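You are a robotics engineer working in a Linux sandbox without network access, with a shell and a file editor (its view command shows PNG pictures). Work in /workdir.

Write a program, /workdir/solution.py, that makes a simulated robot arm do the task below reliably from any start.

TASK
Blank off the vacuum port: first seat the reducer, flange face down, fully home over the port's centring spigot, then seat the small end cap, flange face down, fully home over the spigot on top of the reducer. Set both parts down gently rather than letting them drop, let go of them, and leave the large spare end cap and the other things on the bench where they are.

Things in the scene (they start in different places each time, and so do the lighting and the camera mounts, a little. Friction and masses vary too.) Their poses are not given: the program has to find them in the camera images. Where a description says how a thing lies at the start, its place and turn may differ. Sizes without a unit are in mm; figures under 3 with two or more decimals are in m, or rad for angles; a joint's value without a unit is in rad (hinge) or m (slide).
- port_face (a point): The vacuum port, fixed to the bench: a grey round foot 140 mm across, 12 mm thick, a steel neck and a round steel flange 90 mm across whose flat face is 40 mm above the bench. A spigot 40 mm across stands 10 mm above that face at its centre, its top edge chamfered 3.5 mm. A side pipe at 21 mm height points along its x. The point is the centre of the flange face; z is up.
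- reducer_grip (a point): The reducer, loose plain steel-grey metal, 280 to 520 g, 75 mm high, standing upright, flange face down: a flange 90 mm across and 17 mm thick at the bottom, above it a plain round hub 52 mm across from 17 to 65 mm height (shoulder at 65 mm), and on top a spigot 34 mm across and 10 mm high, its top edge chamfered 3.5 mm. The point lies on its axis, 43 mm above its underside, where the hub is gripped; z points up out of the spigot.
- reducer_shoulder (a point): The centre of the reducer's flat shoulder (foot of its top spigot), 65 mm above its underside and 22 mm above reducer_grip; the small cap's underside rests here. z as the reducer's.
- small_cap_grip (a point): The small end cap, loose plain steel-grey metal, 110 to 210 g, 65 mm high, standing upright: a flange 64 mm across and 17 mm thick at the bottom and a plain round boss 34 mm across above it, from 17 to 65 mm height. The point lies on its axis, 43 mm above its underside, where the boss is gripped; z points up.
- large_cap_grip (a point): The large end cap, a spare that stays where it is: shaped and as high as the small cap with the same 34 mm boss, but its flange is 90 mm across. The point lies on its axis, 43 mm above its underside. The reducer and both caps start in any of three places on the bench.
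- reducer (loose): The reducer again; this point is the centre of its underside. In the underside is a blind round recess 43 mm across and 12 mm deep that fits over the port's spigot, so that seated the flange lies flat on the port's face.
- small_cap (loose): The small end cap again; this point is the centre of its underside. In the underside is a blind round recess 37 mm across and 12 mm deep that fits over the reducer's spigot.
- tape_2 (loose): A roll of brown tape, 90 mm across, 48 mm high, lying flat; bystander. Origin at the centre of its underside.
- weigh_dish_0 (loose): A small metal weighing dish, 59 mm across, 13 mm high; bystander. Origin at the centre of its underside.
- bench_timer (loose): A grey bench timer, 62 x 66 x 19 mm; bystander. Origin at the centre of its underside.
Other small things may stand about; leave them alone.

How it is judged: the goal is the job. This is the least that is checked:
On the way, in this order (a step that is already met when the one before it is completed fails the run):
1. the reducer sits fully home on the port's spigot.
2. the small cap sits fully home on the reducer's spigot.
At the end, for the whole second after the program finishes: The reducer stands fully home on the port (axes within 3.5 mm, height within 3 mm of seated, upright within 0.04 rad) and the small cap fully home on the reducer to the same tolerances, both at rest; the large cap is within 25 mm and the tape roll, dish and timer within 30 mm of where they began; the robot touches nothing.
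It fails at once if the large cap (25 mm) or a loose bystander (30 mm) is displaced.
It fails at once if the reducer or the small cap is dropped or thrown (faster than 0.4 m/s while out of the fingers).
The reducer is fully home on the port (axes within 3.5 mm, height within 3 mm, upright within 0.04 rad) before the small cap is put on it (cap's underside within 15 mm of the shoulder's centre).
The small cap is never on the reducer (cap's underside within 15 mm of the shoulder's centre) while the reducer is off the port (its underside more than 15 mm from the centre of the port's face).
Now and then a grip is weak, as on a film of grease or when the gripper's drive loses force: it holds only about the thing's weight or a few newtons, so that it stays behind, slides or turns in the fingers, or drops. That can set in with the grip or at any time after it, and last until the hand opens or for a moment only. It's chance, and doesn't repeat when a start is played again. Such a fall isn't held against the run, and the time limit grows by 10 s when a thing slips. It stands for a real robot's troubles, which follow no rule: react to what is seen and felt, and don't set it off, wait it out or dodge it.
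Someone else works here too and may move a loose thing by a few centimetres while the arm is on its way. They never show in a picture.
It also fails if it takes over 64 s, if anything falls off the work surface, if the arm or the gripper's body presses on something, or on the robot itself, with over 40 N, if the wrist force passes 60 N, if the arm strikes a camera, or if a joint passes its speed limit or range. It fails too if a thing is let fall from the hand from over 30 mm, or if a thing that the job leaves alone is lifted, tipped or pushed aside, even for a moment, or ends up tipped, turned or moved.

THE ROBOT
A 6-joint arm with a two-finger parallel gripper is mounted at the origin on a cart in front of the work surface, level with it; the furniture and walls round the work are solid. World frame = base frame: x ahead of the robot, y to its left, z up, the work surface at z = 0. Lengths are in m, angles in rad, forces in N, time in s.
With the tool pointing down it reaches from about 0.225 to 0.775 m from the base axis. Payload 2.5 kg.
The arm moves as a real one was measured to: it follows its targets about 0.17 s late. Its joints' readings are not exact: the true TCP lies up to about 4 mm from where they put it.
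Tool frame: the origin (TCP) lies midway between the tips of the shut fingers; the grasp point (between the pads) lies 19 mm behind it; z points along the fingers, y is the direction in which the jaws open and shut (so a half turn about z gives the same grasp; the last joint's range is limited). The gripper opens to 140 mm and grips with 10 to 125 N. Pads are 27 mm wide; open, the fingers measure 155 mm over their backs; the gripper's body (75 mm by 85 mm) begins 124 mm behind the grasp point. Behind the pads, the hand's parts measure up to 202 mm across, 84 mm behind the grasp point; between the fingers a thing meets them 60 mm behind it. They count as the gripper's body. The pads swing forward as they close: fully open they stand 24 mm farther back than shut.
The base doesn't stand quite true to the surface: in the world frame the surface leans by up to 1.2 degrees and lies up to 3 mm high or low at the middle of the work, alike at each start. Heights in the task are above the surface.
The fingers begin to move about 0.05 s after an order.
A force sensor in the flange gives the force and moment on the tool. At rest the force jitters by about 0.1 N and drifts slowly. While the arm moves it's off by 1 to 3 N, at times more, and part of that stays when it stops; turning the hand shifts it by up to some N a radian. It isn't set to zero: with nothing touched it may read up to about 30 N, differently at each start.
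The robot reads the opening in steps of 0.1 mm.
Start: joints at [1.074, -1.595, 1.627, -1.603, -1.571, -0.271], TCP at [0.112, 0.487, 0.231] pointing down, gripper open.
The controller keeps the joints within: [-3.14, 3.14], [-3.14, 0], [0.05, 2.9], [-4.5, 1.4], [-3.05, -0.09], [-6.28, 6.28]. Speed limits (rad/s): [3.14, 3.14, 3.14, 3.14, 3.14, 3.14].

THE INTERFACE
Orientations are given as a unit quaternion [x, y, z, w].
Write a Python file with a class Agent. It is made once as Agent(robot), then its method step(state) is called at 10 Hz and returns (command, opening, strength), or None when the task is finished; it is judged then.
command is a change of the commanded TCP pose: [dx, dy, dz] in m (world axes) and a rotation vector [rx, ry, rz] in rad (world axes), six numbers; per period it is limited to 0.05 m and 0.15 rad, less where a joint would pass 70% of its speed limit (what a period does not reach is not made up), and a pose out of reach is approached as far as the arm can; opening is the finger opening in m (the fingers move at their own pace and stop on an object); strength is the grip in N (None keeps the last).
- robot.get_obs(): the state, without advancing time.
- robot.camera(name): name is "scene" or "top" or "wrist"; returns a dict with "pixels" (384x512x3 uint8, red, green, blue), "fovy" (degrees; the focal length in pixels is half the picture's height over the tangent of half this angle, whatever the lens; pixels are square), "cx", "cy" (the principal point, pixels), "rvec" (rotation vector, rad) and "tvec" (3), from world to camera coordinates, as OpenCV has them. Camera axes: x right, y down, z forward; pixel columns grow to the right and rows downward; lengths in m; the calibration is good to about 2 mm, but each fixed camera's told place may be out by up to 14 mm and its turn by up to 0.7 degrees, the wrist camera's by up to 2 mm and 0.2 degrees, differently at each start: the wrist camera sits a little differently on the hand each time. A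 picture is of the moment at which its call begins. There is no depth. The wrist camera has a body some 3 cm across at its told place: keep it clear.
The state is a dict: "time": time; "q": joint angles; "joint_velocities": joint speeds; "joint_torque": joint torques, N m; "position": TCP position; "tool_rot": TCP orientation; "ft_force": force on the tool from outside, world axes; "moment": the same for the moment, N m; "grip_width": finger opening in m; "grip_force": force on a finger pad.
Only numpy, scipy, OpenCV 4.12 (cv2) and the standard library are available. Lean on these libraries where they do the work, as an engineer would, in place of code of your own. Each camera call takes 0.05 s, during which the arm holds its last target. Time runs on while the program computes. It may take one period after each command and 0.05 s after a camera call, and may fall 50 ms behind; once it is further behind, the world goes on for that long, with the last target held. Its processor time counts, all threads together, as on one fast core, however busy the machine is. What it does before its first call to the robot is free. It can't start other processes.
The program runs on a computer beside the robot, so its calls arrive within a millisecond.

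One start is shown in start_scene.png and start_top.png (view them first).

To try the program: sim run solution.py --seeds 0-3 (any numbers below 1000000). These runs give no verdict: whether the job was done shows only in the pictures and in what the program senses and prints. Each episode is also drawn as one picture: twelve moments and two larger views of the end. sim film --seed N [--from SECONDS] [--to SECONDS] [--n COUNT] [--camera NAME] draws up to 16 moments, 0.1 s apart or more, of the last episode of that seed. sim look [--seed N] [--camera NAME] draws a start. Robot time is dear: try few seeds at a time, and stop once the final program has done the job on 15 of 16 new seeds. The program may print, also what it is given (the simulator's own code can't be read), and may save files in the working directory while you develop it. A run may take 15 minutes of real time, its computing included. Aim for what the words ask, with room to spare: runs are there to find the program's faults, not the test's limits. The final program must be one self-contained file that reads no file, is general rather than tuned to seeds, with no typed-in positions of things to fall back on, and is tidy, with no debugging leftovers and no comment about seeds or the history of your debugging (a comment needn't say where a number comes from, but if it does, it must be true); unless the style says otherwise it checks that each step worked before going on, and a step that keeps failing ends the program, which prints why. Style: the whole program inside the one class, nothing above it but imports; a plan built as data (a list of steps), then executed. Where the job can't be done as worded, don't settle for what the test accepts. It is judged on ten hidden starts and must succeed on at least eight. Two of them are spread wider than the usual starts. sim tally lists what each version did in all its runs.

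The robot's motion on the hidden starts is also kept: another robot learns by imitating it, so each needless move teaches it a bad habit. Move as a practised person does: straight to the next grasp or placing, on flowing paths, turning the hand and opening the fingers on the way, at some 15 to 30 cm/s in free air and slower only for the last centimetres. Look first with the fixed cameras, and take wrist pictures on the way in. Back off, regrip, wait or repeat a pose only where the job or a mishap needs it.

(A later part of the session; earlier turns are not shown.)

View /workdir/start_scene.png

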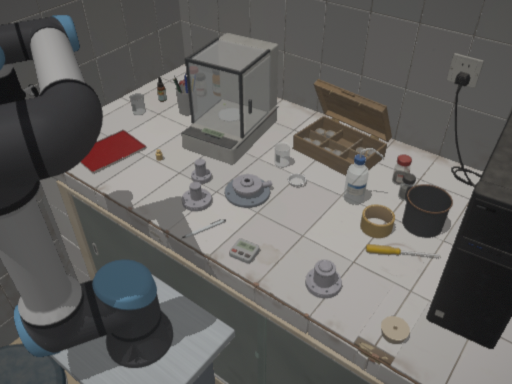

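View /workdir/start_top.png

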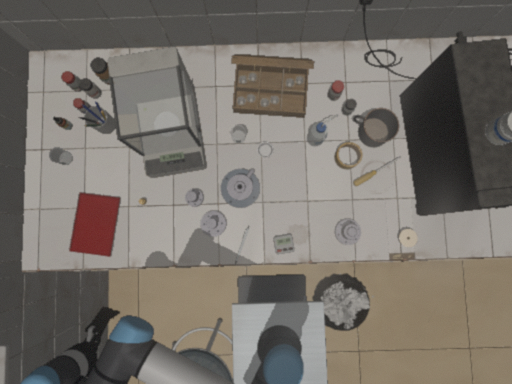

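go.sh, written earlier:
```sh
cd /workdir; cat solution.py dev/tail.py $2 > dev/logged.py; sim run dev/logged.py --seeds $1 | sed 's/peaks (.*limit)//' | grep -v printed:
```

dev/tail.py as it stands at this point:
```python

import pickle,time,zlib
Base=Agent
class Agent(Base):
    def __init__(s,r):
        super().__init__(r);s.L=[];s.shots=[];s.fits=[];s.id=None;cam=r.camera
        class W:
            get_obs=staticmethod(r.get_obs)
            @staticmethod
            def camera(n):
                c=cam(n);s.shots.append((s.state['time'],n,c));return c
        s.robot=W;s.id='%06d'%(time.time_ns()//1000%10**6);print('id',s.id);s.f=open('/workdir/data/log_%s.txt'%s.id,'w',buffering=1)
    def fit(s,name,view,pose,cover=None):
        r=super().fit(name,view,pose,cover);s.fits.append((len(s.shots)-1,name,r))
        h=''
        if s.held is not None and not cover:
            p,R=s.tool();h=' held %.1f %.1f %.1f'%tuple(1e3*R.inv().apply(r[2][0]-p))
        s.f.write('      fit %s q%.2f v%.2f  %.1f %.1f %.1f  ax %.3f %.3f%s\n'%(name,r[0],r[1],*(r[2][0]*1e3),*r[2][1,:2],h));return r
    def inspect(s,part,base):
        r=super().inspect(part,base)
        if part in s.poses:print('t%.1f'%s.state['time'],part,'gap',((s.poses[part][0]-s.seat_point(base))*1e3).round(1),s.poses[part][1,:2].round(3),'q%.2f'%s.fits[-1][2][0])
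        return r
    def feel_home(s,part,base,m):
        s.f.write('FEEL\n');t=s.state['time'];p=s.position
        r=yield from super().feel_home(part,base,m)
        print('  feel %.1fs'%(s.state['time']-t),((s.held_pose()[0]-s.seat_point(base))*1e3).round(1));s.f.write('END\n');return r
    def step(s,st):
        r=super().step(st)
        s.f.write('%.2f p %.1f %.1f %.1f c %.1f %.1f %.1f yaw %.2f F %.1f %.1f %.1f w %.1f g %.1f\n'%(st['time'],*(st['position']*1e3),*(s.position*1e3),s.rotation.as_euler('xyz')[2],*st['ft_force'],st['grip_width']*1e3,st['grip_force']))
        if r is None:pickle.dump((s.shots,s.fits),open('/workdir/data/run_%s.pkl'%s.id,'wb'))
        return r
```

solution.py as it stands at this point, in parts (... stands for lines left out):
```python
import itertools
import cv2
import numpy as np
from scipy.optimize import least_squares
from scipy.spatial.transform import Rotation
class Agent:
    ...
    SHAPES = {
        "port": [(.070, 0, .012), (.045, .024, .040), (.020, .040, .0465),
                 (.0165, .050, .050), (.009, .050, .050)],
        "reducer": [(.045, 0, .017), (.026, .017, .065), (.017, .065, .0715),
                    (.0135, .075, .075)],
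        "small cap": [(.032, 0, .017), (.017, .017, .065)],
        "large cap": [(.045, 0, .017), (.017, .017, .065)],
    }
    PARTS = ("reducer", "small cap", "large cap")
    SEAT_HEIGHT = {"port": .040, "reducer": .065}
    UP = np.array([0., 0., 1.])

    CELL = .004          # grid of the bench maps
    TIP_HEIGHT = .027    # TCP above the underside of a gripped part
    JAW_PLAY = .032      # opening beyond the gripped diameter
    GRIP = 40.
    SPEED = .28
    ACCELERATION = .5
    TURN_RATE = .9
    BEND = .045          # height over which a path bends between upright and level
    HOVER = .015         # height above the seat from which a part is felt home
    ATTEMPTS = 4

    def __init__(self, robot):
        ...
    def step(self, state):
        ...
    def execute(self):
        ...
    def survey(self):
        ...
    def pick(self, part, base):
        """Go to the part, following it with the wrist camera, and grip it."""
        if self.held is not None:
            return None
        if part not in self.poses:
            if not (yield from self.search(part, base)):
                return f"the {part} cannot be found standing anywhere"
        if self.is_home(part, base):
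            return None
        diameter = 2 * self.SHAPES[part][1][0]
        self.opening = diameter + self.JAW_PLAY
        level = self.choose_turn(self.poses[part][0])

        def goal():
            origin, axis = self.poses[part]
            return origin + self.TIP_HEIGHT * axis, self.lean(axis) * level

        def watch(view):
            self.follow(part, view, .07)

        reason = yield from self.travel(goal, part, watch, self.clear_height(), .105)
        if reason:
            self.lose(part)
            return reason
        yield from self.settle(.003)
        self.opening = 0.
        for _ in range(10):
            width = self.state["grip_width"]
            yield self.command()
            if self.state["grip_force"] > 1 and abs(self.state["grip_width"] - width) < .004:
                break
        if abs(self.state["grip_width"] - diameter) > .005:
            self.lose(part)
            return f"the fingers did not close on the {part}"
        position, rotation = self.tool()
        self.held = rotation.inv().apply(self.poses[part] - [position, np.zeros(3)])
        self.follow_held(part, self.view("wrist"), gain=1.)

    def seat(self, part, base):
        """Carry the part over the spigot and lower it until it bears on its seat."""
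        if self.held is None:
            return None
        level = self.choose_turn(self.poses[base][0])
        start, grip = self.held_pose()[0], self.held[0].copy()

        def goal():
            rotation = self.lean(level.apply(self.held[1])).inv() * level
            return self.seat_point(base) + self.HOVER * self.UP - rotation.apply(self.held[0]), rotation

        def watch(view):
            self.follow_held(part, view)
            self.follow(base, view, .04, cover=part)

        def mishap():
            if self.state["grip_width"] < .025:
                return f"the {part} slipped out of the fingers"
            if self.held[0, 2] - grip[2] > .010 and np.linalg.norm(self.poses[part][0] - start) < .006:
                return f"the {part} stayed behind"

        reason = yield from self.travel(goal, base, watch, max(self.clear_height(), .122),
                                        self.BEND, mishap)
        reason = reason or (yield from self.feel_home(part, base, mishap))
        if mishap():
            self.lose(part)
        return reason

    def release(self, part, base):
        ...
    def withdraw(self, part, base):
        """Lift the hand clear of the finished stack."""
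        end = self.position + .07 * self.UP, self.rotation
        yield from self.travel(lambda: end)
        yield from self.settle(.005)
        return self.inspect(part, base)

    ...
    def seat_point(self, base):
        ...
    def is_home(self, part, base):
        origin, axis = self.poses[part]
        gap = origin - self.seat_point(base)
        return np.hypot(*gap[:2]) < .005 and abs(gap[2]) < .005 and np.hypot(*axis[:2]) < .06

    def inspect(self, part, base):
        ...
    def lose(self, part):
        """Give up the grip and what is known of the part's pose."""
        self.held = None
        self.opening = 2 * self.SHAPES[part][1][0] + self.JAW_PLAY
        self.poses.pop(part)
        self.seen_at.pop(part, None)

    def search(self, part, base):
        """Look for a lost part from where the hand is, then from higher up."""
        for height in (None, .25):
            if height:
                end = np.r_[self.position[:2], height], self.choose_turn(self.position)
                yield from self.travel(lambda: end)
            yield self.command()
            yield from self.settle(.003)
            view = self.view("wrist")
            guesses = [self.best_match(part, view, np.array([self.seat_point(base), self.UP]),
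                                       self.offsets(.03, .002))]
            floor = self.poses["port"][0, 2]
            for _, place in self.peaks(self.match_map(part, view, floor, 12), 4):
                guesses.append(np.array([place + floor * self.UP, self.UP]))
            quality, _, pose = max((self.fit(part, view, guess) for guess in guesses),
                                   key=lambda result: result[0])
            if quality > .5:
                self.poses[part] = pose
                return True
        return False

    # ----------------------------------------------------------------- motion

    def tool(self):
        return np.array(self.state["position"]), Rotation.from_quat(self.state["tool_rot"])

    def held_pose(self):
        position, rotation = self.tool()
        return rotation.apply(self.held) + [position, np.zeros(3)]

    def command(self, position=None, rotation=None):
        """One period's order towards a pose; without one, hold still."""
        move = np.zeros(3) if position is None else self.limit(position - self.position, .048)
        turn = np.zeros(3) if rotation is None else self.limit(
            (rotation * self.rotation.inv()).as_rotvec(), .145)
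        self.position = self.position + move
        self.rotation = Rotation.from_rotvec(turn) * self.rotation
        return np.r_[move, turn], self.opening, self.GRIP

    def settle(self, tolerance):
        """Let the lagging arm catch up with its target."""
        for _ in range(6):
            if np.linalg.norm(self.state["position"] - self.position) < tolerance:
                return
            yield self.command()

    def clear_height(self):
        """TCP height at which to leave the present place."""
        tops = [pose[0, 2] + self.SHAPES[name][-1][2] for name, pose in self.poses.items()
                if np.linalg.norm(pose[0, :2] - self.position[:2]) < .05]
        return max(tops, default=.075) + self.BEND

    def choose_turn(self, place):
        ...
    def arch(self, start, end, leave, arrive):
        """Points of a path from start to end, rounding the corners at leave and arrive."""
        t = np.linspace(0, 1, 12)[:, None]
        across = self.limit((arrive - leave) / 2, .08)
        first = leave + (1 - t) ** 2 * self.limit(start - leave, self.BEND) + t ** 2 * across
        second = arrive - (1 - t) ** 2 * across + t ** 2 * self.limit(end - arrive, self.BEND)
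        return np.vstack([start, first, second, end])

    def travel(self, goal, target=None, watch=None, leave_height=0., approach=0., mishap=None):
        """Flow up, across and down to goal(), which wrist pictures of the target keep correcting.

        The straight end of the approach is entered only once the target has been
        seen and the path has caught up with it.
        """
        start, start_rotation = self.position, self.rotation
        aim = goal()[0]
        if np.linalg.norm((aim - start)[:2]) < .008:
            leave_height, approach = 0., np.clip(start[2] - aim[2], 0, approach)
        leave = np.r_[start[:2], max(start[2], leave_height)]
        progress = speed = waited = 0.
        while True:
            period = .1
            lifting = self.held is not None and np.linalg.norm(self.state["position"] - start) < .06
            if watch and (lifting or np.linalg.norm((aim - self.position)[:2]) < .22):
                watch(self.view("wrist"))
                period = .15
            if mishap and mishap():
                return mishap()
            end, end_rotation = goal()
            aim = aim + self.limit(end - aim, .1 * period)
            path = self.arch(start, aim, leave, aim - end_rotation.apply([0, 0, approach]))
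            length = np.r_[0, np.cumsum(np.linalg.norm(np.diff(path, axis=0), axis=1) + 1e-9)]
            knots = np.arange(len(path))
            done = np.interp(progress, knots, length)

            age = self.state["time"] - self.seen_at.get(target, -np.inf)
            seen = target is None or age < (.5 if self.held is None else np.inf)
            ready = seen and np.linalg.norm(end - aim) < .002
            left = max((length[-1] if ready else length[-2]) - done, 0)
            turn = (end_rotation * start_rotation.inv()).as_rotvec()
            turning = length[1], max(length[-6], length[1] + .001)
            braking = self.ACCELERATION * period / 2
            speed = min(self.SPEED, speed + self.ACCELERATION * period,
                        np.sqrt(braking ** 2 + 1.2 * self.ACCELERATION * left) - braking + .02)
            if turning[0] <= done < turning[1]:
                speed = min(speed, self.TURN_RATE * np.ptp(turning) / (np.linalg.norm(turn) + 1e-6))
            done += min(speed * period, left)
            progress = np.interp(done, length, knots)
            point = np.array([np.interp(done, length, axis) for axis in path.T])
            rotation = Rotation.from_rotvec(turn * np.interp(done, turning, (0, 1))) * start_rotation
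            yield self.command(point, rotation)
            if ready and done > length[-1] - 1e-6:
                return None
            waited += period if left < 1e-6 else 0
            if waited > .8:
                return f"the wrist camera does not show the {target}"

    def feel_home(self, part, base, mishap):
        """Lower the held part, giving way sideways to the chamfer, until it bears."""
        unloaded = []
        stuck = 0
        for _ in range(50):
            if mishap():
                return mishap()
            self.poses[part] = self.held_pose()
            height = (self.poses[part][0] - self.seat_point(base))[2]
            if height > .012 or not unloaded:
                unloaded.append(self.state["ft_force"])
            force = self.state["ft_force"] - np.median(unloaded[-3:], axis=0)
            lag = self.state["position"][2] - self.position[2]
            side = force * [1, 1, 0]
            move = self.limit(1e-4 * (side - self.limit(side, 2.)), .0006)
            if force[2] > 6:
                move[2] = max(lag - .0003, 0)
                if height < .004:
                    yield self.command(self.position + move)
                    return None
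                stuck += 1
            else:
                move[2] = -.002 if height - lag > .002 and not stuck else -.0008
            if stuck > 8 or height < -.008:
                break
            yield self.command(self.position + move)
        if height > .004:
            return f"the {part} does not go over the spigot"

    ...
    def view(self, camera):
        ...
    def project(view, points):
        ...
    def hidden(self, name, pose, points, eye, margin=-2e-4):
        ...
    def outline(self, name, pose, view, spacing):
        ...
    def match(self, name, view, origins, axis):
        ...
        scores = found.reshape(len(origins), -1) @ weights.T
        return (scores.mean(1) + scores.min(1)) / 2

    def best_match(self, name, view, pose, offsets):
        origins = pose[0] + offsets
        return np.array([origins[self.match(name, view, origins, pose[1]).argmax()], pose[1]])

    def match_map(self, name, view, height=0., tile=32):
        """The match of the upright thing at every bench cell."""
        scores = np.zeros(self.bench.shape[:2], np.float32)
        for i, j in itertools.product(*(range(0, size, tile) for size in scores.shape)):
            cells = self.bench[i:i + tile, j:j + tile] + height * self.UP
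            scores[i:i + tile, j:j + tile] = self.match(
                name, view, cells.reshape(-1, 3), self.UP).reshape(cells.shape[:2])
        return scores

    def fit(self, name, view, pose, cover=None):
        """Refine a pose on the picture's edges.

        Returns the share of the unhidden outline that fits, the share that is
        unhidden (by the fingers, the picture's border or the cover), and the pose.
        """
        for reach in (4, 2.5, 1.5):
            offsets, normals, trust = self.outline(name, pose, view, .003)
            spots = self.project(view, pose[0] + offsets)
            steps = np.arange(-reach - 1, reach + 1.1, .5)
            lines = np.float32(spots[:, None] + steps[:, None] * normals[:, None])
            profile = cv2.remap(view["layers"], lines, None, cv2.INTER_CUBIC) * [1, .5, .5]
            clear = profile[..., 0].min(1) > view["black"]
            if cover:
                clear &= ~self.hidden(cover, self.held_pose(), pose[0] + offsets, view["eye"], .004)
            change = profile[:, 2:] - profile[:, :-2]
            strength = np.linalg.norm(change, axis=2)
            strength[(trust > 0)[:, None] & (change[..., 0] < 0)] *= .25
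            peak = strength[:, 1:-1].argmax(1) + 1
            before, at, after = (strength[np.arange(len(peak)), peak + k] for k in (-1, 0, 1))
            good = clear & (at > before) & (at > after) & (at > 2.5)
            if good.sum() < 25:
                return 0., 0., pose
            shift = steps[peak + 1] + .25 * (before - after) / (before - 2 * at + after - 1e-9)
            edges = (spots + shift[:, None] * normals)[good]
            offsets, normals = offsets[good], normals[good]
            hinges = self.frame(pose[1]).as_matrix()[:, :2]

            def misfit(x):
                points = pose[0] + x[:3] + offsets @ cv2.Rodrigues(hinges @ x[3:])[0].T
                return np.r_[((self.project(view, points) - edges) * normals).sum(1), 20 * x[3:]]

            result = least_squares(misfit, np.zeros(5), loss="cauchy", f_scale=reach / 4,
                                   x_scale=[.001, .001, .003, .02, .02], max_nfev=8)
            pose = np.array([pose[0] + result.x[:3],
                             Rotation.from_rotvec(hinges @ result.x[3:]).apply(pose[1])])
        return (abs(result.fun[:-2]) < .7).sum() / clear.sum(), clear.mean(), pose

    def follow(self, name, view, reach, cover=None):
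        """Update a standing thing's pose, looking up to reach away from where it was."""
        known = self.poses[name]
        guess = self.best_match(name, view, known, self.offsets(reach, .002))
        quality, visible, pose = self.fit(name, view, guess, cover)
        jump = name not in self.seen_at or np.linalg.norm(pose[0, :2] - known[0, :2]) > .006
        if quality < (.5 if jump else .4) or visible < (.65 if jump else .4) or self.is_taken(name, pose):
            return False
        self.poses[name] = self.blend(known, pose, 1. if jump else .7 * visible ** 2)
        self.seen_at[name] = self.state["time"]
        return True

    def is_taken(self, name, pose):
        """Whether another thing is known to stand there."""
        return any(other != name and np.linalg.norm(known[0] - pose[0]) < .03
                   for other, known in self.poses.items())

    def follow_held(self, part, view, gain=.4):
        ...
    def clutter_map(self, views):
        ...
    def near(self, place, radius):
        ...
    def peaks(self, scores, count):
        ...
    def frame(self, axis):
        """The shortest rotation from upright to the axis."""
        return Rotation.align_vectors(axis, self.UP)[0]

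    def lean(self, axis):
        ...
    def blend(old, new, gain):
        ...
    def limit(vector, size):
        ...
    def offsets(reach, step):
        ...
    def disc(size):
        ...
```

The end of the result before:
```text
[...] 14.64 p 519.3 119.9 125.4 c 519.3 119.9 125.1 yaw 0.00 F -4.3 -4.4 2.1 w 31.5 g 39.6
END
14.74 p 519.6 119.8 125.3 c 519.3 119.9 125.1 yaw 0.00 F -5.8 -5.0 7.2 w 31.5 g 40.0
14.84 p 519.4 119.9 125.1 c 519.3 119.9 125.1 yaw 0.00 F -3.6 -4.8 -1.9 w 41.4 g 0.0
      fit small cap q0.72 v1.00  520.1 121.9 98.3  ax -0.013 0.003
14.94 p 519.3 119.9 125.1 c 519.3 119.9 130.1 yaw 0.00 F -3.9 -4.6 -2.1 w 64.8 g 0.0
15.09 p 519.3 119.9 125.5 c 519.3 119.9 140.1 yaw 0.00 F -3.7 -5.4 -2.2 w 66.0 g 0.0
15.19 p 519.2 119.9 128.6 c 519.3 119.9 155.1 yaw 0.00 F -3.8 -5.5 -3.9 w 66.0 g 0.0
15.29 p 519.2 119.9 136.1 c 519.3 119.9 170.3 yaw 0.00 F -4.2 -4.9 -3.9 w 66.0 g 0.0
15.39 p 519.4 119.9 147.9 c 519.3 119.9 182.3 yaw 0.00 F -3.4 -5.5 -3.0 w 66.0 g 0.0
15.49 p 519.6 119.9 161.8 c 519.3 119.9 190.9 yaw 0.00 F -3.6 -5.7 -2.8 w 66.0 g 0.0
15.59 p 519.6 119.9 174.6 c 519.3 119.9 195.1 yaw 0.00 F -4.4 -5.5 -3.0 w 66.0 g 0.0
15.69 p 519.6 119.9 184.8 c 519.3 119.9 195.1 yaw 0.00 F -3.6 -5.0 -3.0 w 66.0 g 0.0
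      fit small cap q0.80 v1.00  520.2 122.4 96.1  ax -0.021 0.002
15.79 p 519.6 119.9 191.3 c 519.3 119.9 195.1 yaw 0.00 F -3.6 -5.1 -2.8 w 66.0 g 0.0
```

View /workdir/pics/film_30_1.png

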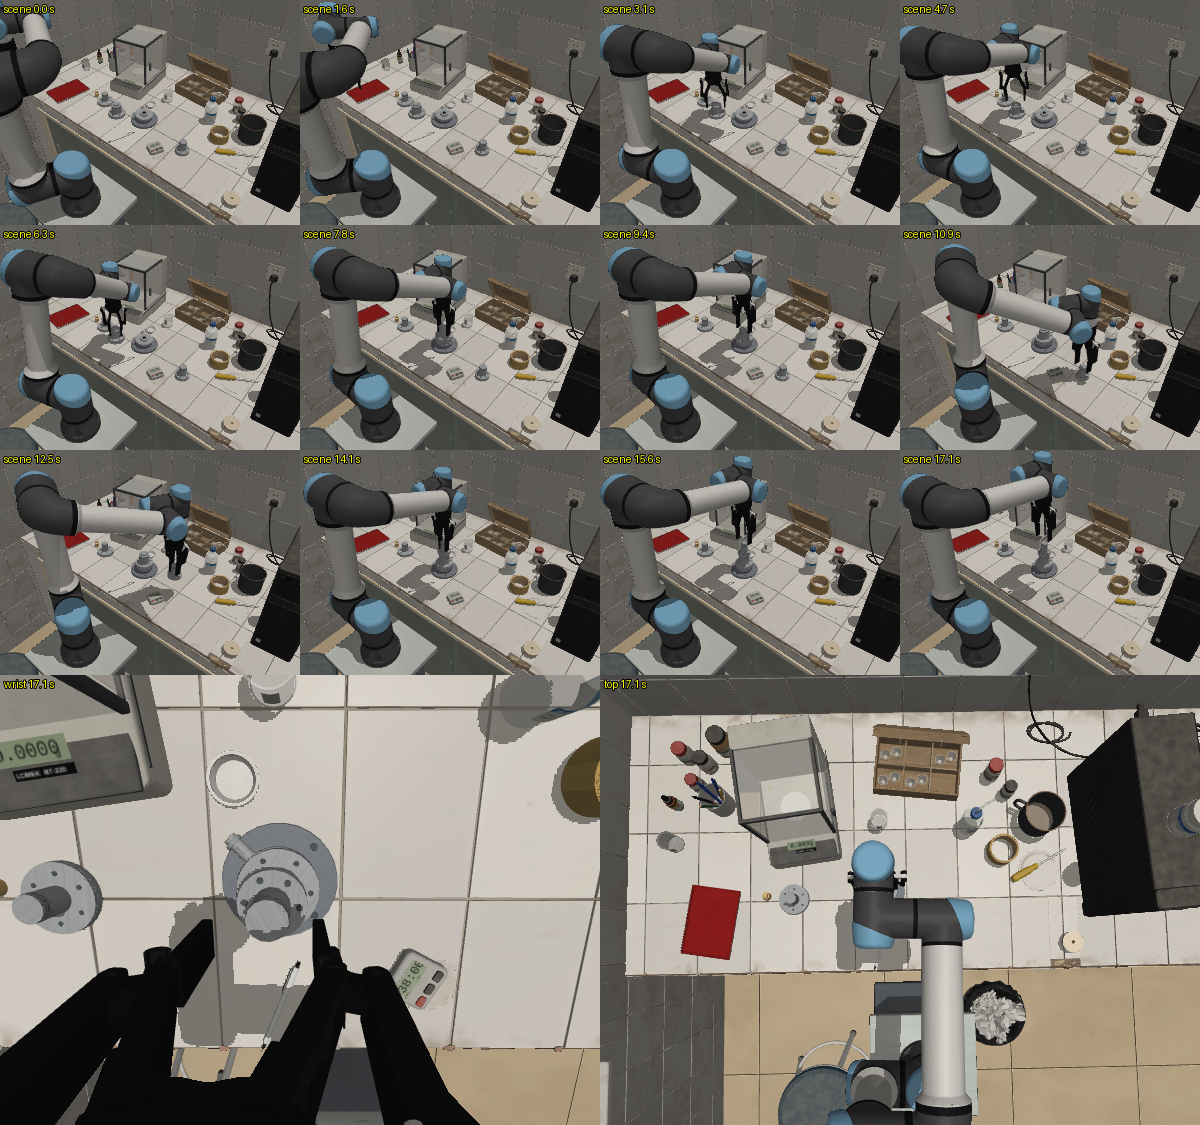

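```bash
cd /workdir; cat > dev/ed.py <<'E'
def edit(*pairs):
    s=open('/workdir/solution.py').read()
    for a,b in pairs:
        assert s.count(a)==1,(s.count(a),a)
        s=s.replace(a,b)
    open('/workdir/solution.py','w').write(s)
E
cd dev; python3 - <<'E'
from ed import edit
edit(
("    GRIP = 40.\n","    CLOSING_GRIP = 20.   # light, since closing pads press the part on the bench\n    CARRYING_GRIP = 40.\n"),
("        return np.r_[move, turn], self.opening, self.GRIP","        grip = self.CLOSING_GRIP if self.held is None else self.CARRYING_GRIP\n        return np.r_[move, turn], self.opening, grip"),
("""        self.opening = diameter + self.JAW_PLAY
        level""","""        clear = self.clear_height()
        level"""),
("""            self.follow(part, view, .07)
""","""            self.follow(part, view, .07)
            if self.position[2] > clear - self.BEND:
                self.opening = diameter + self.JAW_PLAY
"""),
("watch, self.clear_height(), .105)","watch, clear, .105)"),
("""        level = self.choose_turn(self.poses[base][0])
""","""        if np.linalg.norm(self.held_pose()[0] - self.seat_point(base)) < .04:
            # The part hides the spigot here: draw back for a fresh look.
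            vantage = self.position + self.rotation.apply([-.07, 0, 0]) * [1, 1, 0] + .05 * self.UP
            yield from self.move_to(vantage, self.rotation)
        level = self.choose_turn(self.poses[base][0])
"""),
("""        end = self.position + .07 * self.UP, self.rotation
        yield from self.travel(lambda: end)
""","""        yield from self.move_to(self.position + .06 * self.UP, self.rotation)
"""),
("< .005 and abs(gap[2]) < .005 and np.hypot(*axis[:2]) < .06","< .005 and abs(gap[2]) < .006 and np.hypot(*axis[:2]) < .07"),
("""                end = np.r_[self.position[:2], height], self.choose_turn(self.position)
                yield from self.travel(lambda: end)
""","""                yield from self.move_to(np.r_[self.position[:2], height], self.choose_turn(self.position))
"""),
("    def travel(self","""    def move_to(self, position, rotation):
        yield from self.travel(lambda: (position, rotation), leave_height=position[2])

    def travel(self"""),
("""            aim = aim + self.limit(end - aim, .1 * period)
""","""            correction = self.limit(end - aim, .12 * period)
            aim = aim + correction
            if self.held is not None:
                leave[2] += correction[2]
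"""),
("""            age = self""","""            if done > length[-2] + .002 and np.hypot(*(end - aim + correction)[:2]) > .01:
                return f"the {target} has moved"
            age = self"""),
("""                stuck += 1
""","""                stuck += 1
                if stuck == 2:
                    self.follow_held(part, self.view("wrist"), gain=1.)
"""),
("""        if quality < (.5 if jump else .4) or visible < (.65 if jump else .4) or self.is_taken(name, pose):
""","""        convincing = quality > .5 and quality * visible > .3 if jump else quality > .4
        if not convincing or visible < .4 or self.is_taken(name, pose):
"""),
("""np.linalg.norm(known[0] - pose[0]) < .03
""","""np.linalg.norm((known[0] - pose[0]) * [1, 1, 2]) < .045
"""),
)
E
sh go.sh 2,5,11,20
```

```text
seed 2: ran (19.41 s, 1.11 s of it while the program computed)
  : {'wrist_N': 19.06, 'joint_speed': 0.31}; upsets: ['reducer was moved 19 mm at 2.2 s']
    id 563456
    'seat' failed: the reducer stayed behind. Trying again.
      feel 1.0s [0.7 0.1 1.5]
    t9.6 reducer gap [0.7 0.2 1.5] [-0.01   0.012] q0.83
      feel 1.8s [ 0.6 -0.1 -5.4]
    t17.2 small cap gap [-0.1 -0.9 -2.3] [-0.016  0.006] q0.82
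    t18.1 small cap gap [-0.3 -1.3 -1.8] [-0.015  0.008] q0.74
    The reducer and the small cap are seated.
seed 5: ran (16.07 s, 0.78 s of it while the program computed)
  : {'wrist_N': 9.75, 'joint_speed': 0.34}
    id 424846
      feel 1.0s [ 0.6 -0.1  1.1]
    t7.9 reducer gap [ 0.5 -0.2  1.2] [-0.013  0.003] q0.82
      feel 0.9s [ 0.4 -0.1  1.9]
    t13.9 small cap gap [0.1 0.  1.4] [-0.011  0.002] q0.83
    t14.7 small cap gap [0.3 0.3 0.7] [-0.014  0.001] q0.77
    The reducer and the small cap are seated.
seed 11: ran (17.35 s, 0.8 s of it while the program computed)
  : {'wrist_N': 27.62, 'joint_speed': 0.31}
    id 388689
      feel 0.9s [ 0.  -0.5  3. ]
    t8.0 reducer gap [-0.6 -0.8  1.9] [-0.017 -0.004] q0.79
      feel 1.2s [ 0.4 -0.1 -0.7]
    t15.2 small cap gap [ 0.2  0.  -1.1] [-0.007  0.006] q0.72
    t16.0 small cap gap [ 0.3  0.2 -2.3] [-0.012  0.003] q0.79
    The reducer and the small cap are seated.
seed 20: ran (16.67 s, 0.78 s of it while the program computed)
  : {'wrist_N': 14.13, 'joint_speed': 0.37}; upsets: ['reducer was moved 26 mm at 1.8 s']
    id 388694
      feel 1.0s [ 0.8 -0.2  1.3]
    t7.2 reducer gap [ 0.6 -0.2  1.7] [-0.011  0.002] q0.72
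      feel 1.0s [ 0.4 -0.1  0.8]
    t14.5 small cap gap [ 0.1  0.1 -0.3] [-0.003  0.003] q0.69
    t15.3 small cap gap [ 0.1  0.3 -1. ] [-0.007 -0.002] q0.73
    The reducer and the small cap are seated.
seed 2 drawn, picture: /workdir/pics/film_34_2.png
seed 5 drawn, picture: /workdir/pics/film_34_5.png
seed 11 drawn, picture: /workdir/pics/film_34_11.png
seed 20 drawn, picture: /workdir/pics/film_34_20.png
4 run
```

```bash
cd /workdir; tail -105 data/log_563456.txt | head -95; echo; grep -B40 -A5 -m1 END data/log_388689.txt; grep -h " p " data/log_388689.txt | awk '$15>12||$15<-25'
```

View /workdir/pics/film_34_2.png

```text
11.56 p 422.9 -283.2 124.9 c 398.7 -330.1 76.7 yaw -0.10 F -1.1 -1.7 -7.0 w 66.0 g 0.0
      fit small cap q0.83 v0.96  400.0 -329.5 -7.3  ax -0.013 0.014
11.71 p 407.9 -313.2 109.0 c 399.3 -329.5 50.9 yaw -0.10 F -1.9 -3.1 -5.8 w 66.0 g 0.0
      fit small cap q0.86 v1.00  400.3 -329.0 -6.2  ax -0.012 0.009
11.86 p 401.0 -326.6 83.0 c 399.8 -329.0 32.9 yaw -0.10 F -2.2 -3.6 -7.1 w 66.0 g 0.0
      fit small cap q0.85 v1.00  400.4 -328.9 -5.4  ax -0.011 0.009
12.01 p 399.6 -329.2 57.4 c 400.0 -328.8 22.2 yaw -0.10 F -1.9 -3.5 -7.1 w 66.0 g 0.0
      fit small cap q0.88 v1.00  400.4 -328.7 -5.2  ax -0.015 0.005
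12.16 p 399.8 -329.0 38.0 c 400.0 -328.7 21.6 yaw -0.10 F -1.9 -2.2 -8.2 w 66.0 g 0.0
12.31 p 399.9 -328.7 25.9 c 400.0 -328.7 21.6 yaw -0.10 F -1.1 -3.1 -8.6 w 66.0 g 0.0
12.41 p 399.9 -328.6 23.0 c 400.0 -328.7 21.6 yaw -0.10 F -2.0 -2.7 -8.1 w 66.0 g 0.0
12.51 p 399.9 -328.6 22.0 c 400.0 -328.7 21.6 yaw -0.10 F -1.6 -3.3 -7.9 w 56.1 g 0.0
12.61 p 400.0 -328.7 21.8 c 400.0 -328.7 21.6 yaw -0.10 F -3.4 -0.6 5.6 w 32.2 g 21.6
      fit small cap q0.86 v0.68  400.4 -328.7 -4.2  ax -0.012 0.007 held 0.4 -0.2 26.0
      fit small cap q0.86 v0.68  400.4 -328.7 -4.2  ax -0.012 0.007 held 0.4 -0.2 26.0
      fit small cap q0.90 v0.69  400.5 -328.7 -3.8  ax -0.011 0.002 held 0.4 -0.2 25.6
      fit small cap q0.90 v0.69  400.5 -328.7 -3.8  ax -0.011 0.002 held 0.4 -0.2 25.6
      fit reducer q0.00 v0.00  546.0 -2.2 35.5  ax -0.010 0.012
12.71 p 400.0 -328.8 21.9 c 400.0 -328.7 32.9 yaw -0.10 F -2.3 -2.7 -4.1 w 32.2 g 20.2
      fit small cap q0.90 v0.69  400.3 -328.3 -3.3  ax -0.011 0.002 held 0.4 -0.3 25.8
      fit small cap q0.90 v0.69  400.3 -328.3 -3.4  ax -0.012 0.003 held 0.4 -0.3 25.9
      fit reducer q0.00 v0.00  546.0 -2.2 35.5  ax -0.010 0.012
12.91 p 399.9 -328.5 22.5 c 400.0 -328.7 55.4 yaw -0.10 F -1.8 -3.0 -10.6 w 32.1 g 19.8
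      fit small cap q0.89 v0.70  400.2 -328.2 6.4  ax -0.006 -0.001 held 0.4 -0.3 25.2
      fit small cap q0.89 v0.70  400.2 -328.2 6.4  ax -0.006 -0.001 held 0.4 -0.3 25.2
      fit reducer q0.00 v0.00  546.0 -2.2 35.5  ax -0.010 0.012
13.06 p 399.8 -328.4 31.6 c 400.8 -327.0 88.8 yaw -0.10 F -1.2 -2.9 -11.7 w 32.1 g 19.8
      fit small cap q0.89 v0.70  400.3 -328.3 26.1  ax -0.006 -0.001 held 0.3 -0.2 25.4
      fit small cap q0.89 v0.70  400.3 -328.3 26.1  ax -0.006 -0.001 held 0.3 -0.2 25.4
      fit reducer q0.00 v0.00  546.0 -2.2 35.5  ax -0.010 0.012
13.21 p 400.0 -328.5 51.5 c 413.1 -302.7 118.9 yaw -0.09 F -1.8 -3.2 -12.5 w 32.1 g 19.8
      fit small cap q0.90 v0.70  402.2 -325.6 56.0  ax -0.005 -0.001 held 0.3 -0.3 25.3
      fit small cap q0.90 v0.70  402.2 -325.6 56.0  ax -0.005 -0.001 held 0.3 -0.3 25.3
      fit reducer q0.00 v0.00  546.0 -2.2 35.5  ax -0.010 0.012
13.36 p 401.9 -325.9 81.3 c 431.0 -267.2 131.9 yaw -0.08 F -2.9 -4.8 -11.4 w 32.2 g 18.6
13.51 p 412.0 -306.8 110.5 c 443.4 -242.5 136.5 yaw -0.07 F -3.0 -4.8 -8.9 w 32.2 g 17.8
13.61 p 423.9 -283.5 123.5 c 455.8 -217.8 140.8 yaw -0.06 F -2.4 -4.7 -8.8 w 32.2 g 17.8
13.71 p 436.9 -257.7 132.0 c 468.3 -193.1 145.2 yaw -0.06 F -3.2 -3.9 -9.7 w 32.2 g 17.8
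13.81 p 449.4 -232.5 137.7 c 480.8 -168.4 149.5 yaw -0.05 F -2.1 -3.6 -8.9 w 32.2 g 17.8
13.91 p 461.9 -207.7 142.4 c 493.2 -143.7 153.9 yaw -0.05 F -2.0 -3.2 -9.6 w 32.2 g 17.8
      fit small cap q0.84 v0.70  474.5 -182.7 120.8  ax -0.010 0.002 held 0.2 -0.3 26.1
      fit small cap q0.85 v0.70  474.5 -182.7 120.9  ax -0.010 0.002 held 0.2 -0.3 26.0
      fit reducer q0.51 v0.46  588.5 39.1 33.8  ax 0.000 0.057
14.01 p 474.3 -183.0 146.9 c 512.2 -106.4 160.4 yaw -0.04 F -2.9 -4.7 -9.6 w 32.2 g 17.8
      fit small cap q0.84 v0.71  490.9 -150.0 126.8  ax -0.010 0.002 held 0.3 -0.3 25.8
      fit small cap q0.84 v0.71  490.9 -150.0 126.8  ax -0.010 0.002 held 0.3 -0.3 25.8
      fit reducer q0.70 v0.85  588.5 39.9 35.1  ax -0.011 0.014
14.16 p 490.6 -150.3 152.6 c 531.5 -68.8 166.9 yaw -0.03 F -1.0 -5.3 -8.8 w 32.2 g 17.8
      fit small cap q0.83 v0.70  508.9 -114.8 133.0  ax -0.011 0.004 held 0.3 -0.2 25.9
      fit small cap q0.83 v0.70  508.9 -114.8 133.0  ax -0.011 0.004 held 0.3 -0.2 25.9
      fit reducer q0.68 v1.00  588.1 39.4 35.0  ax -0.013 0.016
14.31 p 508.6 -115.0 158.9 c 550.4 -31.9 173.2 yaw -0.02 F -1.5 -3.4 -10.8 w 32.2 g 17.8
      fit small cap q0.86 v0.69  528.1 -77.8 140.1  ax -0.009 0.004 held 0.4 -0.2 25.2
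      fit small cap q0.86 v0.69  528.1 -77.8 140.1  ax -0.009 0.004 held 0.4 -0.2 25.3
      fit reducer q0.80 v1.00  587.8 39.2 34.8  ax -0.017 0.012
14.46 p 527.7 -78.0 165.3 c 565.6 -1.4 175.6 yaw -0.01 F -2.5 -3.9 -10.5 w 32.2 g 17.8
      fit small cap q0.81 v0.69  546.7 -41.4 146.2  ax -0.007 0.006 held 0.4 -0.2 25.2
      fit small cap q0.81 v0.69  546.7 -41.4 146.2  ax -0.007 0.006 held 0.4 -0.2 25.2
      fit reducer q0.80 v1.00  587.2 39.1 34.4  ax -0.014 0.009
14.61 p 546.3 -41.5 171.4 c 577.4 22.6 170.2 yaw -0.00 F -2.0 -3.5 -9.5 w 32.2 g 17.8
      fit small cap q0.82 v0.68  562.5 -9.6 148.0  ax -0.013 0.008 held 0.4 -0.2 26.2
      fit small cap q0.85 v0.68  562.4 -9.6 148.1  ax -0.012 0.008 held 0.3 -0.2 26.2
      fit reducer q0.80 v0.80  586.6 38.6 34.4  ax -0.013 0.008
14.76 p 562.1 -9.8 174.2 c 584.0 35.8 157.0 yaw 0.00 F -2.7 -3.1 -8.5 w 32.2 g 17.8
      fit small cap q0.86 v0.68  574.7 15.6 143.8  ax -0.014 0.010 held 0.3 -0.1 26.5
      fit small cap q0.86 v0.68  574.8 15.6 143.9  ax -0.014 0.009 held 0.4 -0.1 26.5
      fit reducer q0.75 v0.54  586.3 38.0 35.2  ax -0.012 0.012
14.91 p 574.4 15.5 170.4 c 585.5 38.9 144.4 yaw 0.00 F -2.5 -2.8 -8.4 w 32.2 g 17.8
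      fit small cap q0.82 v0.69  582.2 31.3 133.0  ax -0.015 0.008 held 0.4 -0.1 26.5
      fit small cap q0.81 v0.69  582.2 31.3 133.0  ax -0.015 0.008 held 0.4 -0.1 26.5
      fit reducer q0.86 v0.38  587.3 37.8 34.6  ax -0.078 -0.003
15.06 p 581.8 31.2 159.5 c 585.6 39.2 140.9 yaw 0.00 F -1.9 -2.3 -8.4 w 32.2 g 17.8
FEEL
15.21 p 584.6 37.3 147.8 c 585.6 39.2 138.9 yaw 0.00 F -1.3 -2.0 -9.9 w 32.2 g 17.8
15.31 p 585.2 38.6 143.3 c 585.6 39.2 136.9 yaw 0.00 F -1.3 -2.5 -9.1 w 32.2 g 17.8
15.41 p 585.4 39.0 140.3 c 585.6 39.2 134.9 yaw 0.00 F -1.0 -2.9 -8.5 w 32.2 g 17.8
15.51 p 585.5 39.2 138.0 c 585.6 39.2 132.9 yaw 0.00 F -2.1 -1.9 -8.2 w 32.2 g 17.8
15.61 p 585.5 39.2 135.9 c 585.6 39.2 130.9 yaw 0.00 F -2.0 -2.4 -8.5 w 32.2 g 17.8
15.71 p 585.6 39.2 133.9 c 585.6 39.2 128.9 yaw 0.00 F -1.5 -3.1 -8.9 w 32.2 g 17.8
15.81 p 585.6 39.2 131.9 c 585.6 39.2 126.9 yaw 0.00 F -2.0 -2.8 -9.3 w 32.2 g 17.8
15.91 p 585.5 39.2 129.9 c 585.6 39.2 126.1 yaw 0.00 F -1.9 -2.2 -8.6 w 32.2 g 17.7
16.01 p 585.5 39.2 128.0 c 585.6 39.2 125.3 yaw 0.00 F -2.1 -3.4 -8.2 w 32.2 g 17.7
16.11 p 585.5 39.2 126.6 c 585.6 39.2 124.5 yaw 0.00 F -2.7 -3.2 -8.3 w 32.2 g 17.7
16.21 p 585.6 39.2 125.8 c 585.6 39.2 123.7 yaw 0.00 F -2.0 -3.0 -5.6 w 32.2 g 18.0
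16.31 p 585.7 39.2 125.1 c 585.6 39.2 122.9 yaw 0.00 F -1.6 -2.8 -5.2 w 32.2 g 17.8
16.41 p 585.8 39.2 124.3 c 585.6 39.2 122.1 yaw 0.00 F -1.4 -3.0 -5.9 w 32.2 g 17.8
16.51 p 585.8 39.2 123.5 c 585.6 39.2 121.3 yaw 0.00 F -1.2 -3.0 -5.7 w 32.3 g 17.8
16.61 p 585.8 39.2 122.7 c 585.6 39.2 120.5 yaw 0.00 F -1.8 -2.4 -5.9 w 32.3 g 17.8
16.71 p 585.8 39.2 121.9 c 585.6 39.2 119.7 yaw 0.00 F -1.6 -3.1 -5.9 w 32.3 g 17.8
16.81 p 585.8 39.1 121.1 c 585.6 39.2 118.9 yaw 0.00 F -1.4 -3.5 -6.1 w 32.3 g 17.8
16.91 p 585.9 39.1 120.5 c 585.6 39.2 120.2 yaw 0.00 F -3.1 -3.1 0.7 w 32.5 g 19.2
END
17.01 p 586.2 39.1 120.4 c 585.6 39.2 120.2 yaw 0.00 F -3.6 -2.5 2.7 w 32.6 g 18.0
17.11 p 585.8 39.2 120.2 c 585.6 39.2 120.2 yaw 0.00 F -1.8 -2.9 -8.4 w 42.5 g 0.0
      fit small cap q0.82 v0.94  585.6 37.9 99.3  ax -0.018 0.005

      fit port q0.00 v0.00  632.0 -48.0 0.0  ax 0.000 0.000
5.70 p 439.3 -167.7 107.3 c 512.2 -119.6 123.7 yaw 0.66 F -9.2 0.1 -6.8 w 49.5 g 40.1
      fit reducer q0.85 v0.81  470.7 -148.4 94.2  ax -0.018 0.003 held 0.4 0.8 25.5
      fit reducer q0.85 v0.81  470.7 -148.4 94.2  ax -0.018 0.003 held 0.4 0.8 25.5
      fit port q0.18 v0.60  619.7 -46.8 12.3  ax -0.098 -0.060
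5.85 p 470.0 -147.9 119.7 c 547.5 -96.8 124.1 yaw 0.75 F -7.5 0.8 -6.3 w 49.5 g 40.1
      fit reducer q0.84 v0.82  504.9 -126.1 97.6  ax -0.016 0.001 held 0.4 0.7 25.5
      fit reducer q0.84 v0.82  504.9 -126.1 97.6  ax -0.016 0.001 held 0.4 0.7 25.5
      fit port q0.61 v0.49  672.4 -22.6 -3.4  ax -0.052 -0.075
6.00 p 504.2 -125.7 123.1 c 582.0 -74.6 124.4 yaw 0.85 F -7.1 2.3 -7.9 w 49.5 g 40.1
      fit reducer q0.84 v0.82  540.0 -103.4 98.5  ax -0.017 -0.002 held 0.4 0.7 25.5
      fit reducer q0.84 v0.82  540.0 -103.4 98.5  ax -0.017 -0.002 held 0.4 0.7 25.5
      fit port q0.48 v0.81  671.4 -24.3 -5.8  ax -0.036 -0.038
6.15 p 539.3 -103.1 124.0 c 610.5 -56.3 121.4 yaw 0.92 F -6.6 2.3 -6.1 w 49.5 g 40.0
      fit reducer q0.84 v0.81  574.3 -81.2 98.6  ax -0.017 -0.003 held 0.4 0.7 25.6
      fit reducer q0.84 v0.81  574.3 -81.2 98.6  ax -0.017 -0.003 held 0.4 0.7 25.6
      fit port q0.48 v0.99  669.4 -27.0 -2.8  ax 0.009 0.032
6.30 p 573.5 -81.0 124.2 c 631.7 -42.6 111.6 yaw 0.98 F -6.1 1.9 -7.9 w 49.5 g 40.0
      fit reducer q0.75 v0.82  604.0 -61.7 95.7  ax -0.018 -0.006 held 0.5 0.8 25.6
      fit reducer q0.75 v0.82  604.0 -61.7 95.7  ax -0.018 -0.006 held 0.5 0.8 25.6
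      fit port q0.57 v0.83  669.6 -26.7 -3.8  ax 0.012 0.027
6.45 p 603.0 -61.7 121.4 c 659.4 -29.8 93.7 yaw 1.00 F -6.9 2.2 -6.5 w 49.5 g 40.0
      fit reducer q0.79 v0.81  627.4 -46.1 86.8  ax -0.010 -0.013 held 0.6 0.2 26.0
      fit reducer q0.79 v0.81  627.4 -46.1 86.8  ax -0.010 -0.013 held 0.6 0.2 26.0
      fit port q0.76 v0.66  669.8 -27.0 -5.4  ax 0.025 0.034
6.60 p 626.9 -46.5 112.8 c 669.4 -25.9 79.4 yaw 1.00 F -7.6 3.1 -5.3 w 49.5 g 39.1
      fit reducer q0.82 v0.82  651.9 -34.0 68.8  ax -0.009 -0.006 held -0.1 0.3 28.7
      fit reducer q0.82 v0.82  651.9 -34.0 68.8  ax -0.009 -0.006 held -0.1 0.3 28.7
      fit port q0.86 v0.43  669.6 -27.3 -5.8  ax 0.003 0.016
6.75 p 651.7 -33.8 97.5 c 669.7 -25.8 77.4 yaw 1.00 F -5.1 3.9 -5.4 w 49.3 g 43.4
FEEL
6.90 p 664.9 -27.6 83.2 c 669.7 -25.8 75.4 yaw 1.00 F -3.8 2.7 -7.4 w 49.3 g 43.4
7.00 p 667.9 -26.3 79.0 c 669.7 -25.8 73.4 yaw 1.00 F -4.7 3.5 -6.9 w 49.3 g 43.4
7.10 p 668.9 -25.9 76.3 c 669.7 -25.8 71.4 yaw 1.00 F -5.6 2.7 -6.6 w 49.3 g 43.4
7.20 p 669.3 -25.8 74.2 c 669.7 -25.8 69.4 yaw 1.00 F -5.6 3.0 -6.5 w 49.3 g 43.4
7.30 p 669.4 -25.7 72.2 c 669.7 -25.8 67.4 yaw 1.00 F -5.4 2.7 -6.2 w 49.3 g 43.4
7.40 p 669.2 -25.9 70.1 c 669.7 -25.8 65.4 yaw 1.00 F -6.4 2.4 -6.4 w 49.3 g 43.7
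7.50 p 669.2 -25.9 68.1 c 669.7 -25.8 63.4 yaw 1.00 F -6.0 1.8 -6.4 w 49.3 g 43.7
7.60 p 669.2 -25.9 66.1 c 669.7 -25.8 62.6 yaw 1.00 F -6.4 1.2 -6.5 w 49.3 g 43.7
7.70 p 669.6 -26.1 65.5 c 669.1 -25.8 65.2 yaw 1.00 F -17.2 2.5 17.4 w 49.4 g 45.7
END
7.80 p 669.7 -26.3 65.4 c 669.1 -25.8 65.2 yaw 1.00 F -18.6 2.5 19.7 w 49.4 g 46.0
7.90 p 669.4 -26.0 65.1 c 669.1 -25.8 65.2 yaw 1.00 F -5.4 2.8 -3.2 w 59.3 g 0.0
      fit reducer q0.79 v0.96  669.3 -26.8 36.8  ax -0.019 -0.002
8.00 p 669.2 -25.8 65.0 c 669.1 -25.8 70.2 yaw 1.00 F -5.3 2.6 -2.3 w 82.7 g 0.0
8.15 p 669.0 -25.8 65.5 c 669.1 -25.8 80.2 yaw 1.00 F -4.7 2.5 -3.6 w 84.0 g 0.0
4.80 p 416.8 -180.9 20.6 c 416.9 -181.0 20.4 yaw 0.35 F -8.3 6.0 15.4 w 50.3 g 20.0
7.70 p 669.6 -26.1 65.5 c 669.1 -25.8 65.2 yaw 1.00 F -17.2 2.5 17.4 w 49.4 g 45.7
7.80 p 669.7 -26.3 65.4 c 669.1 -25.8 65.2 yaw 1.00 F -18.6 2.5 19.7 w 49.4 g 46.0
```

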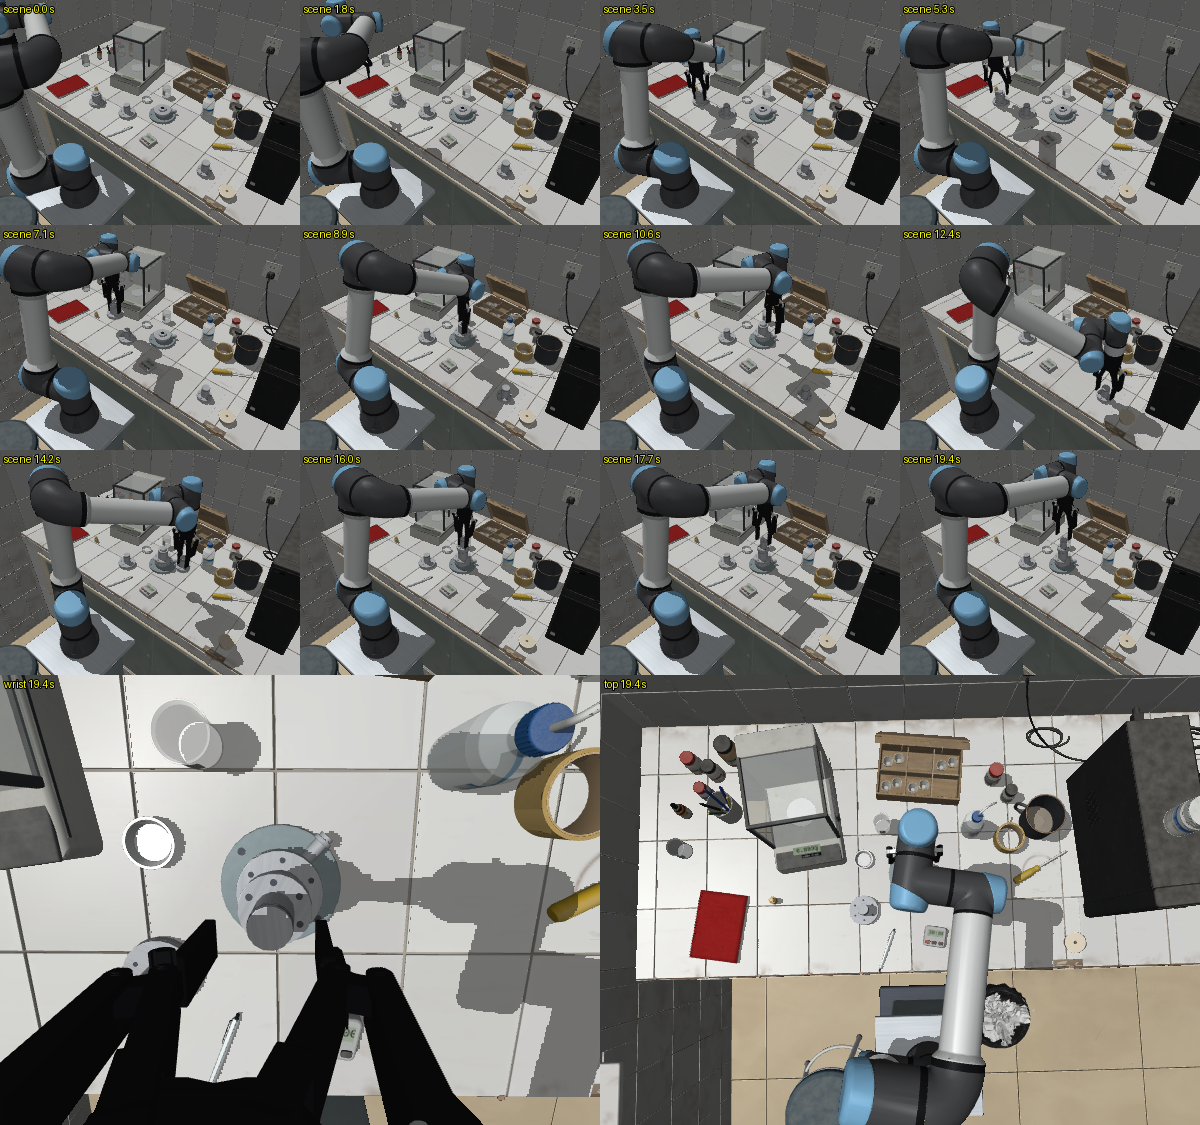

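```bash
cd /workdir/dev; python3 - <<'E'
from ed import edit
s=open('../solution.py').read()
old=s[s.index("    def search("):s.index("    # ----------------------------------------------------------------- motion")]
oldmap=s[s.index("    def match_map("):s.index("    def fit(")]
edit(
(old,'''    def search(self, part, base):
        """Look for a lost part at rest: from where the hand is, then from higher up and around."""
        start = self.position
        for shift in (None, (-.06, 0), (-.06, .15), (-.06, -.15)):
            if shift:
                vantage = np.r_[start[:2] + shift, .26]
                yield from self.move_to(vantage, self.choose_turn(vantage))
            yield self.command()
            yield from self.settle(.003)
            view = self.view("wrist")
            self.follow(base, view, .05)
            for _ in range(4):
                pose = self.spot(part, base, view, any_way_up=shift is not None)
                if pose is None:
                    break
                yield self.command()
                view = self.view("wrist")
                quality, _, again = self.fit(part, view, pose)
                if quality > .4 and np.linalg.norm((again - pose)[0, :2]) < .002:
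                    self.poses[part] = again
                    return True
        return False

    def spot(self, part, base, view, any_way_up):
        """The part's pose if the wrist picture shows it: upright, else leaning, else lying."""
        (flange, _, thickness), (boss, _, height) = self.SHAPES[part][:2]
        lying = np.pi / 2 + np.arctan2(flange - boss, height - thickness)
        below = np.r_[self.position[:2], self.poses["port"][0, 2]]
        patches = [place for place in below + self.offsets(.32, .08)
                   if (abs(self.project(view, place) / view["pixels"].shape[1::-1] - .5) < .52).all()]
        around = self.offsets(.04, .003)
        for tilt, turns in ((0, 1), (.25, 6), (lying, 20))[:3 if any_way_up else 1]:
            raised = (flange * np.sin(tilt) + max(0, -thickness * np.cos(tilt))) * self.UP
            guesses = []
            for yaw, place in itertools.product(np.arange(turns) * 2 * np.pi / turns,
                                                [self.seat_point(base), *patches]):
                axis = np.array([np.sin(tilt) * np.cos(yaw), np.sin(tilt) * np.sin(yaw), np.cos(tilt)])
                origins = place + raised + around
                scores = self.match(part, view, origins, axis)
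                guesses.append((scores.max(), np.array([origins[scores.argmax()], axis])))
            fits = [self.fit(part, view, pose, reaches=(7, 4, 4, 2.5, 1.5))
                    for _, pose in sorted(guesses, key=lambda guess: -guess[0])[:5]]
            fits = [(quality, pose) for quality, visible, pose in fits
                    if quality > .55 and visible > .6 and not self.is_taken(part, pose)]
            if fits:
                return max(fits, key=lambda found: found[0])[1]

'''),
(oldmap,oldmap.replace(", height=0., tile=32",", tile=32").replace(" + height * self.UP","")),
("pose, cover=None):\n        \"\"\"Refine","pose, cover=None, reaches=(4, 2.5, 1.5)):\n        \"\"\"Refine"),
("for reach in (4, 2.5, 1.5):","for reach in reaches:"),
("self.follow(base, view, .04, cover=part)","self.follow(base, view, .05, cover=part)"),
("""        convincing = quality > .5 and quality * visible > .3 if jump else quality > .4
        if not convincing or visible < .4 or self.is_taken(name, pose):
""","""        # The parts resemble each other, so finding one in a new place takes a better fit.
        needed = max(.5, .3 / max(visible, .4)) if jump and name in self.PARTS else .4
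        if quality < needed or visible < .4 or self.is_taken(name, pose):
"""),
("            if force[2] > 6:\n","            if force[2] > (6 if height > -.001 else 2.5):\n"),
("height - lag > .002 and","height - lag > .003 and"),
("        return Rotation.align_vectors(axis, self.UP)[0]","        return Rotation.from_quat([-axis[1], axis[0], 0, 1 + axis[2]])"),
)
E
sed -i 's/pose,cover=None):/pose,cover=None,**k):/; s/fit(name,view,pose,cover)/fit(name,view,pose,cover,**k)/' tail.py
cat > drop.py <<'E'

Logged=Agent
class Agent(Logged):
    def __init__(s,r):
        super().__init__(r);g=np.random.default_rng(int(s.id));s.at={'reducer':g.uniform(.02,.16),'small cap':g.uniform(.02,.14)};s.n=0
    def spot(s,part,base,view,any_way_up):
        t=time.process_time();r=super().spot(part,base,view,any_way_up);print('  spot t%.1f cpu %.2f'%(s.state['time'],time.process_time()-t),None if r is None else r.round(3).tolist());return r
    def step(s,st):
        r=super().step(st)
        if r is None:return r
        if STOP and any(p[1,2]<.6 for p in s.poses.values()):print('LYING');return None
        if s.held is not None:
            part='reducer' if st['grip_width']>.04 else 'small cap'
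            d=np.linalg.norm((st['position']-s.poses['port'][0])[:2])
            if s.n==0 and st['grip_force']>10 and d<s.at[part] and st['position'][2]>.07:
                s.at[part]=0;s.n=2;s.w=st['grip_width']+.005;print('DROP',part,round(d,3),st['time'])
        if s.n: s.n-=1;return r[0],s.w,r[2]
        return r
STOP=True
E
sh go.sh 30-33 dev/drop.py
```

```text
seed 30: stopped at 38.77 s: the arm or the gripper's body pressed on something with over 40 N (gripper body on pc_tower_c1) (38.77 s, 17.92 s of it while the program computed)
  : {'wrist_N': 49.93, 'joint_speed': 0.37}
    id 777351
    DROP reducer 0.097 6.1583
      feel 0.0s [-0.7  3.  25.8]
    'seat' failed: the reducer slipped out of the fingers. Trying again.
      spot t7.0 cpu 0.15 None
      spot t8.8 cpu 1.88 None
      spot t12.2 cpu 1.90 None
      spot t16.7 cpu 1.88 None
    'pick' failed: the reducer cannot be found standing anywhere. Trying again.
      spot t18.9 cpu 0.18 None
      spot t19.9 cpu 1.96 None
      spot t23.4 cpu 1.88 None
      spot t27.5 cpu 1.89 None
    'pick' failed: the reducer cannot be found standing anywhere. Trying again.
      spot t29.6 cpu 0.17 None
      spot t31.7 cpu 1.94 None
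      spot t35.1 cpu 1.98 None
seed 31: ran (17.02 s, 0.67 s of it while the program computed)
  : {'wrist_N': 37.31, 'joint_speed': 0.5}; upsets: ['reducer was moved 18 mm at 4.0 s']
    id 776644
    DROP reducer 0.024 7.7667
      feel 0.8s [ 0.5 -1.4 -0.3]
    t9.0 reducer gap [ 0.2 -1.4 -0. ] [-0.021  0.004] q0.80
    DROP small cap 0.012 13.5167
      feel 0.9s [ 0.7 -0.3 -0.5]
    t14.8 small cap gap [ 0.5 -0.2 -0.6] [-0.015  0.006] q0.81
    t15.7 small cap gap [ 0.5 -0.1 -1.8] [-0.016  0.008] q0.85
    The reducer and the small cap are seated.
seed 32: stopped at 21.79 s: the force at the wrist passed 60 N (21.79 s, 1.09 s of it while the program computed)
  : {'wrist_N': 66.16, 'joint_speed': 0.45}
    id 776626
    DROP reducer 0.053 5.05
      feel 1.1s [ 0.3 -0.9 11.2]
    'seat' failed: the reducer does not go over the spigot. Trying again.
      feel 1.1s [0.5 0.  1.2]
    t9.9 reducer gap [0.3 0.  1.6] [-0.016  0.001] q0.83
    DROP small cap 0.062 14.45
      feel 0.1s [ 0.3 -1.2 19.2]
    'seat' failed: the small cap slipped out of the fingers. Trying again.
      spot t15.1 cpu 0.10 [[0.574, 0.102, 0.128], [0.061, 0.01, 0.998]]
    'pick' failed: the fingers did not close on the small cap. Trying again.
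      spot t18.0 cpu 0.12 [[0.589, 0.095, 0.132], [0.003, -0.044, 0.999]]
      spot t18.3 cpu 0.12 None
      spot t20.2 cpu 0.12 [[0.548, 0.119, -0.071], [-0.03, 0.049, 0.998]]
seed 33: ran (18.8 s, 0.65 s of it while the program computed)
  : {'wrist_N': 41.24, 'joint_speed': 0.42}; upsets: ['reducer was moved 18 mm at 3.5 s']
    id 777006
    DROP reducer 0.025 7.4
      feel 0.9s [ 0.4 -1.1 -1. ]
    t8.8 reducer gap [ 0.2 -1.2 -0.7] [-0.019  0.002] q0.84
    DROP small cap 0.038 14.5
      feel 1.3s [ 0.2  0.  -0.5]
    t16.6 small cap gap [ 0.1  0.1 -0. ] [-0.003  0.01 ] q0.81
    t17.4 small cap gap [ 0.1  0.2 -0.5] [-0.002  0.009] q0.80
    The reducer and the small cap are seated.
seed 30 drawn, picture: /workdir/pics/film_38_30.png
seed 31 drawn, picture: /workdir/pics/film_38_31.png
seed 32 drawn, picture: /workdir/pics/film_38_32.png
seed 33 drawn, picture: /workdir/pics/film_38_33.png
4 run
```

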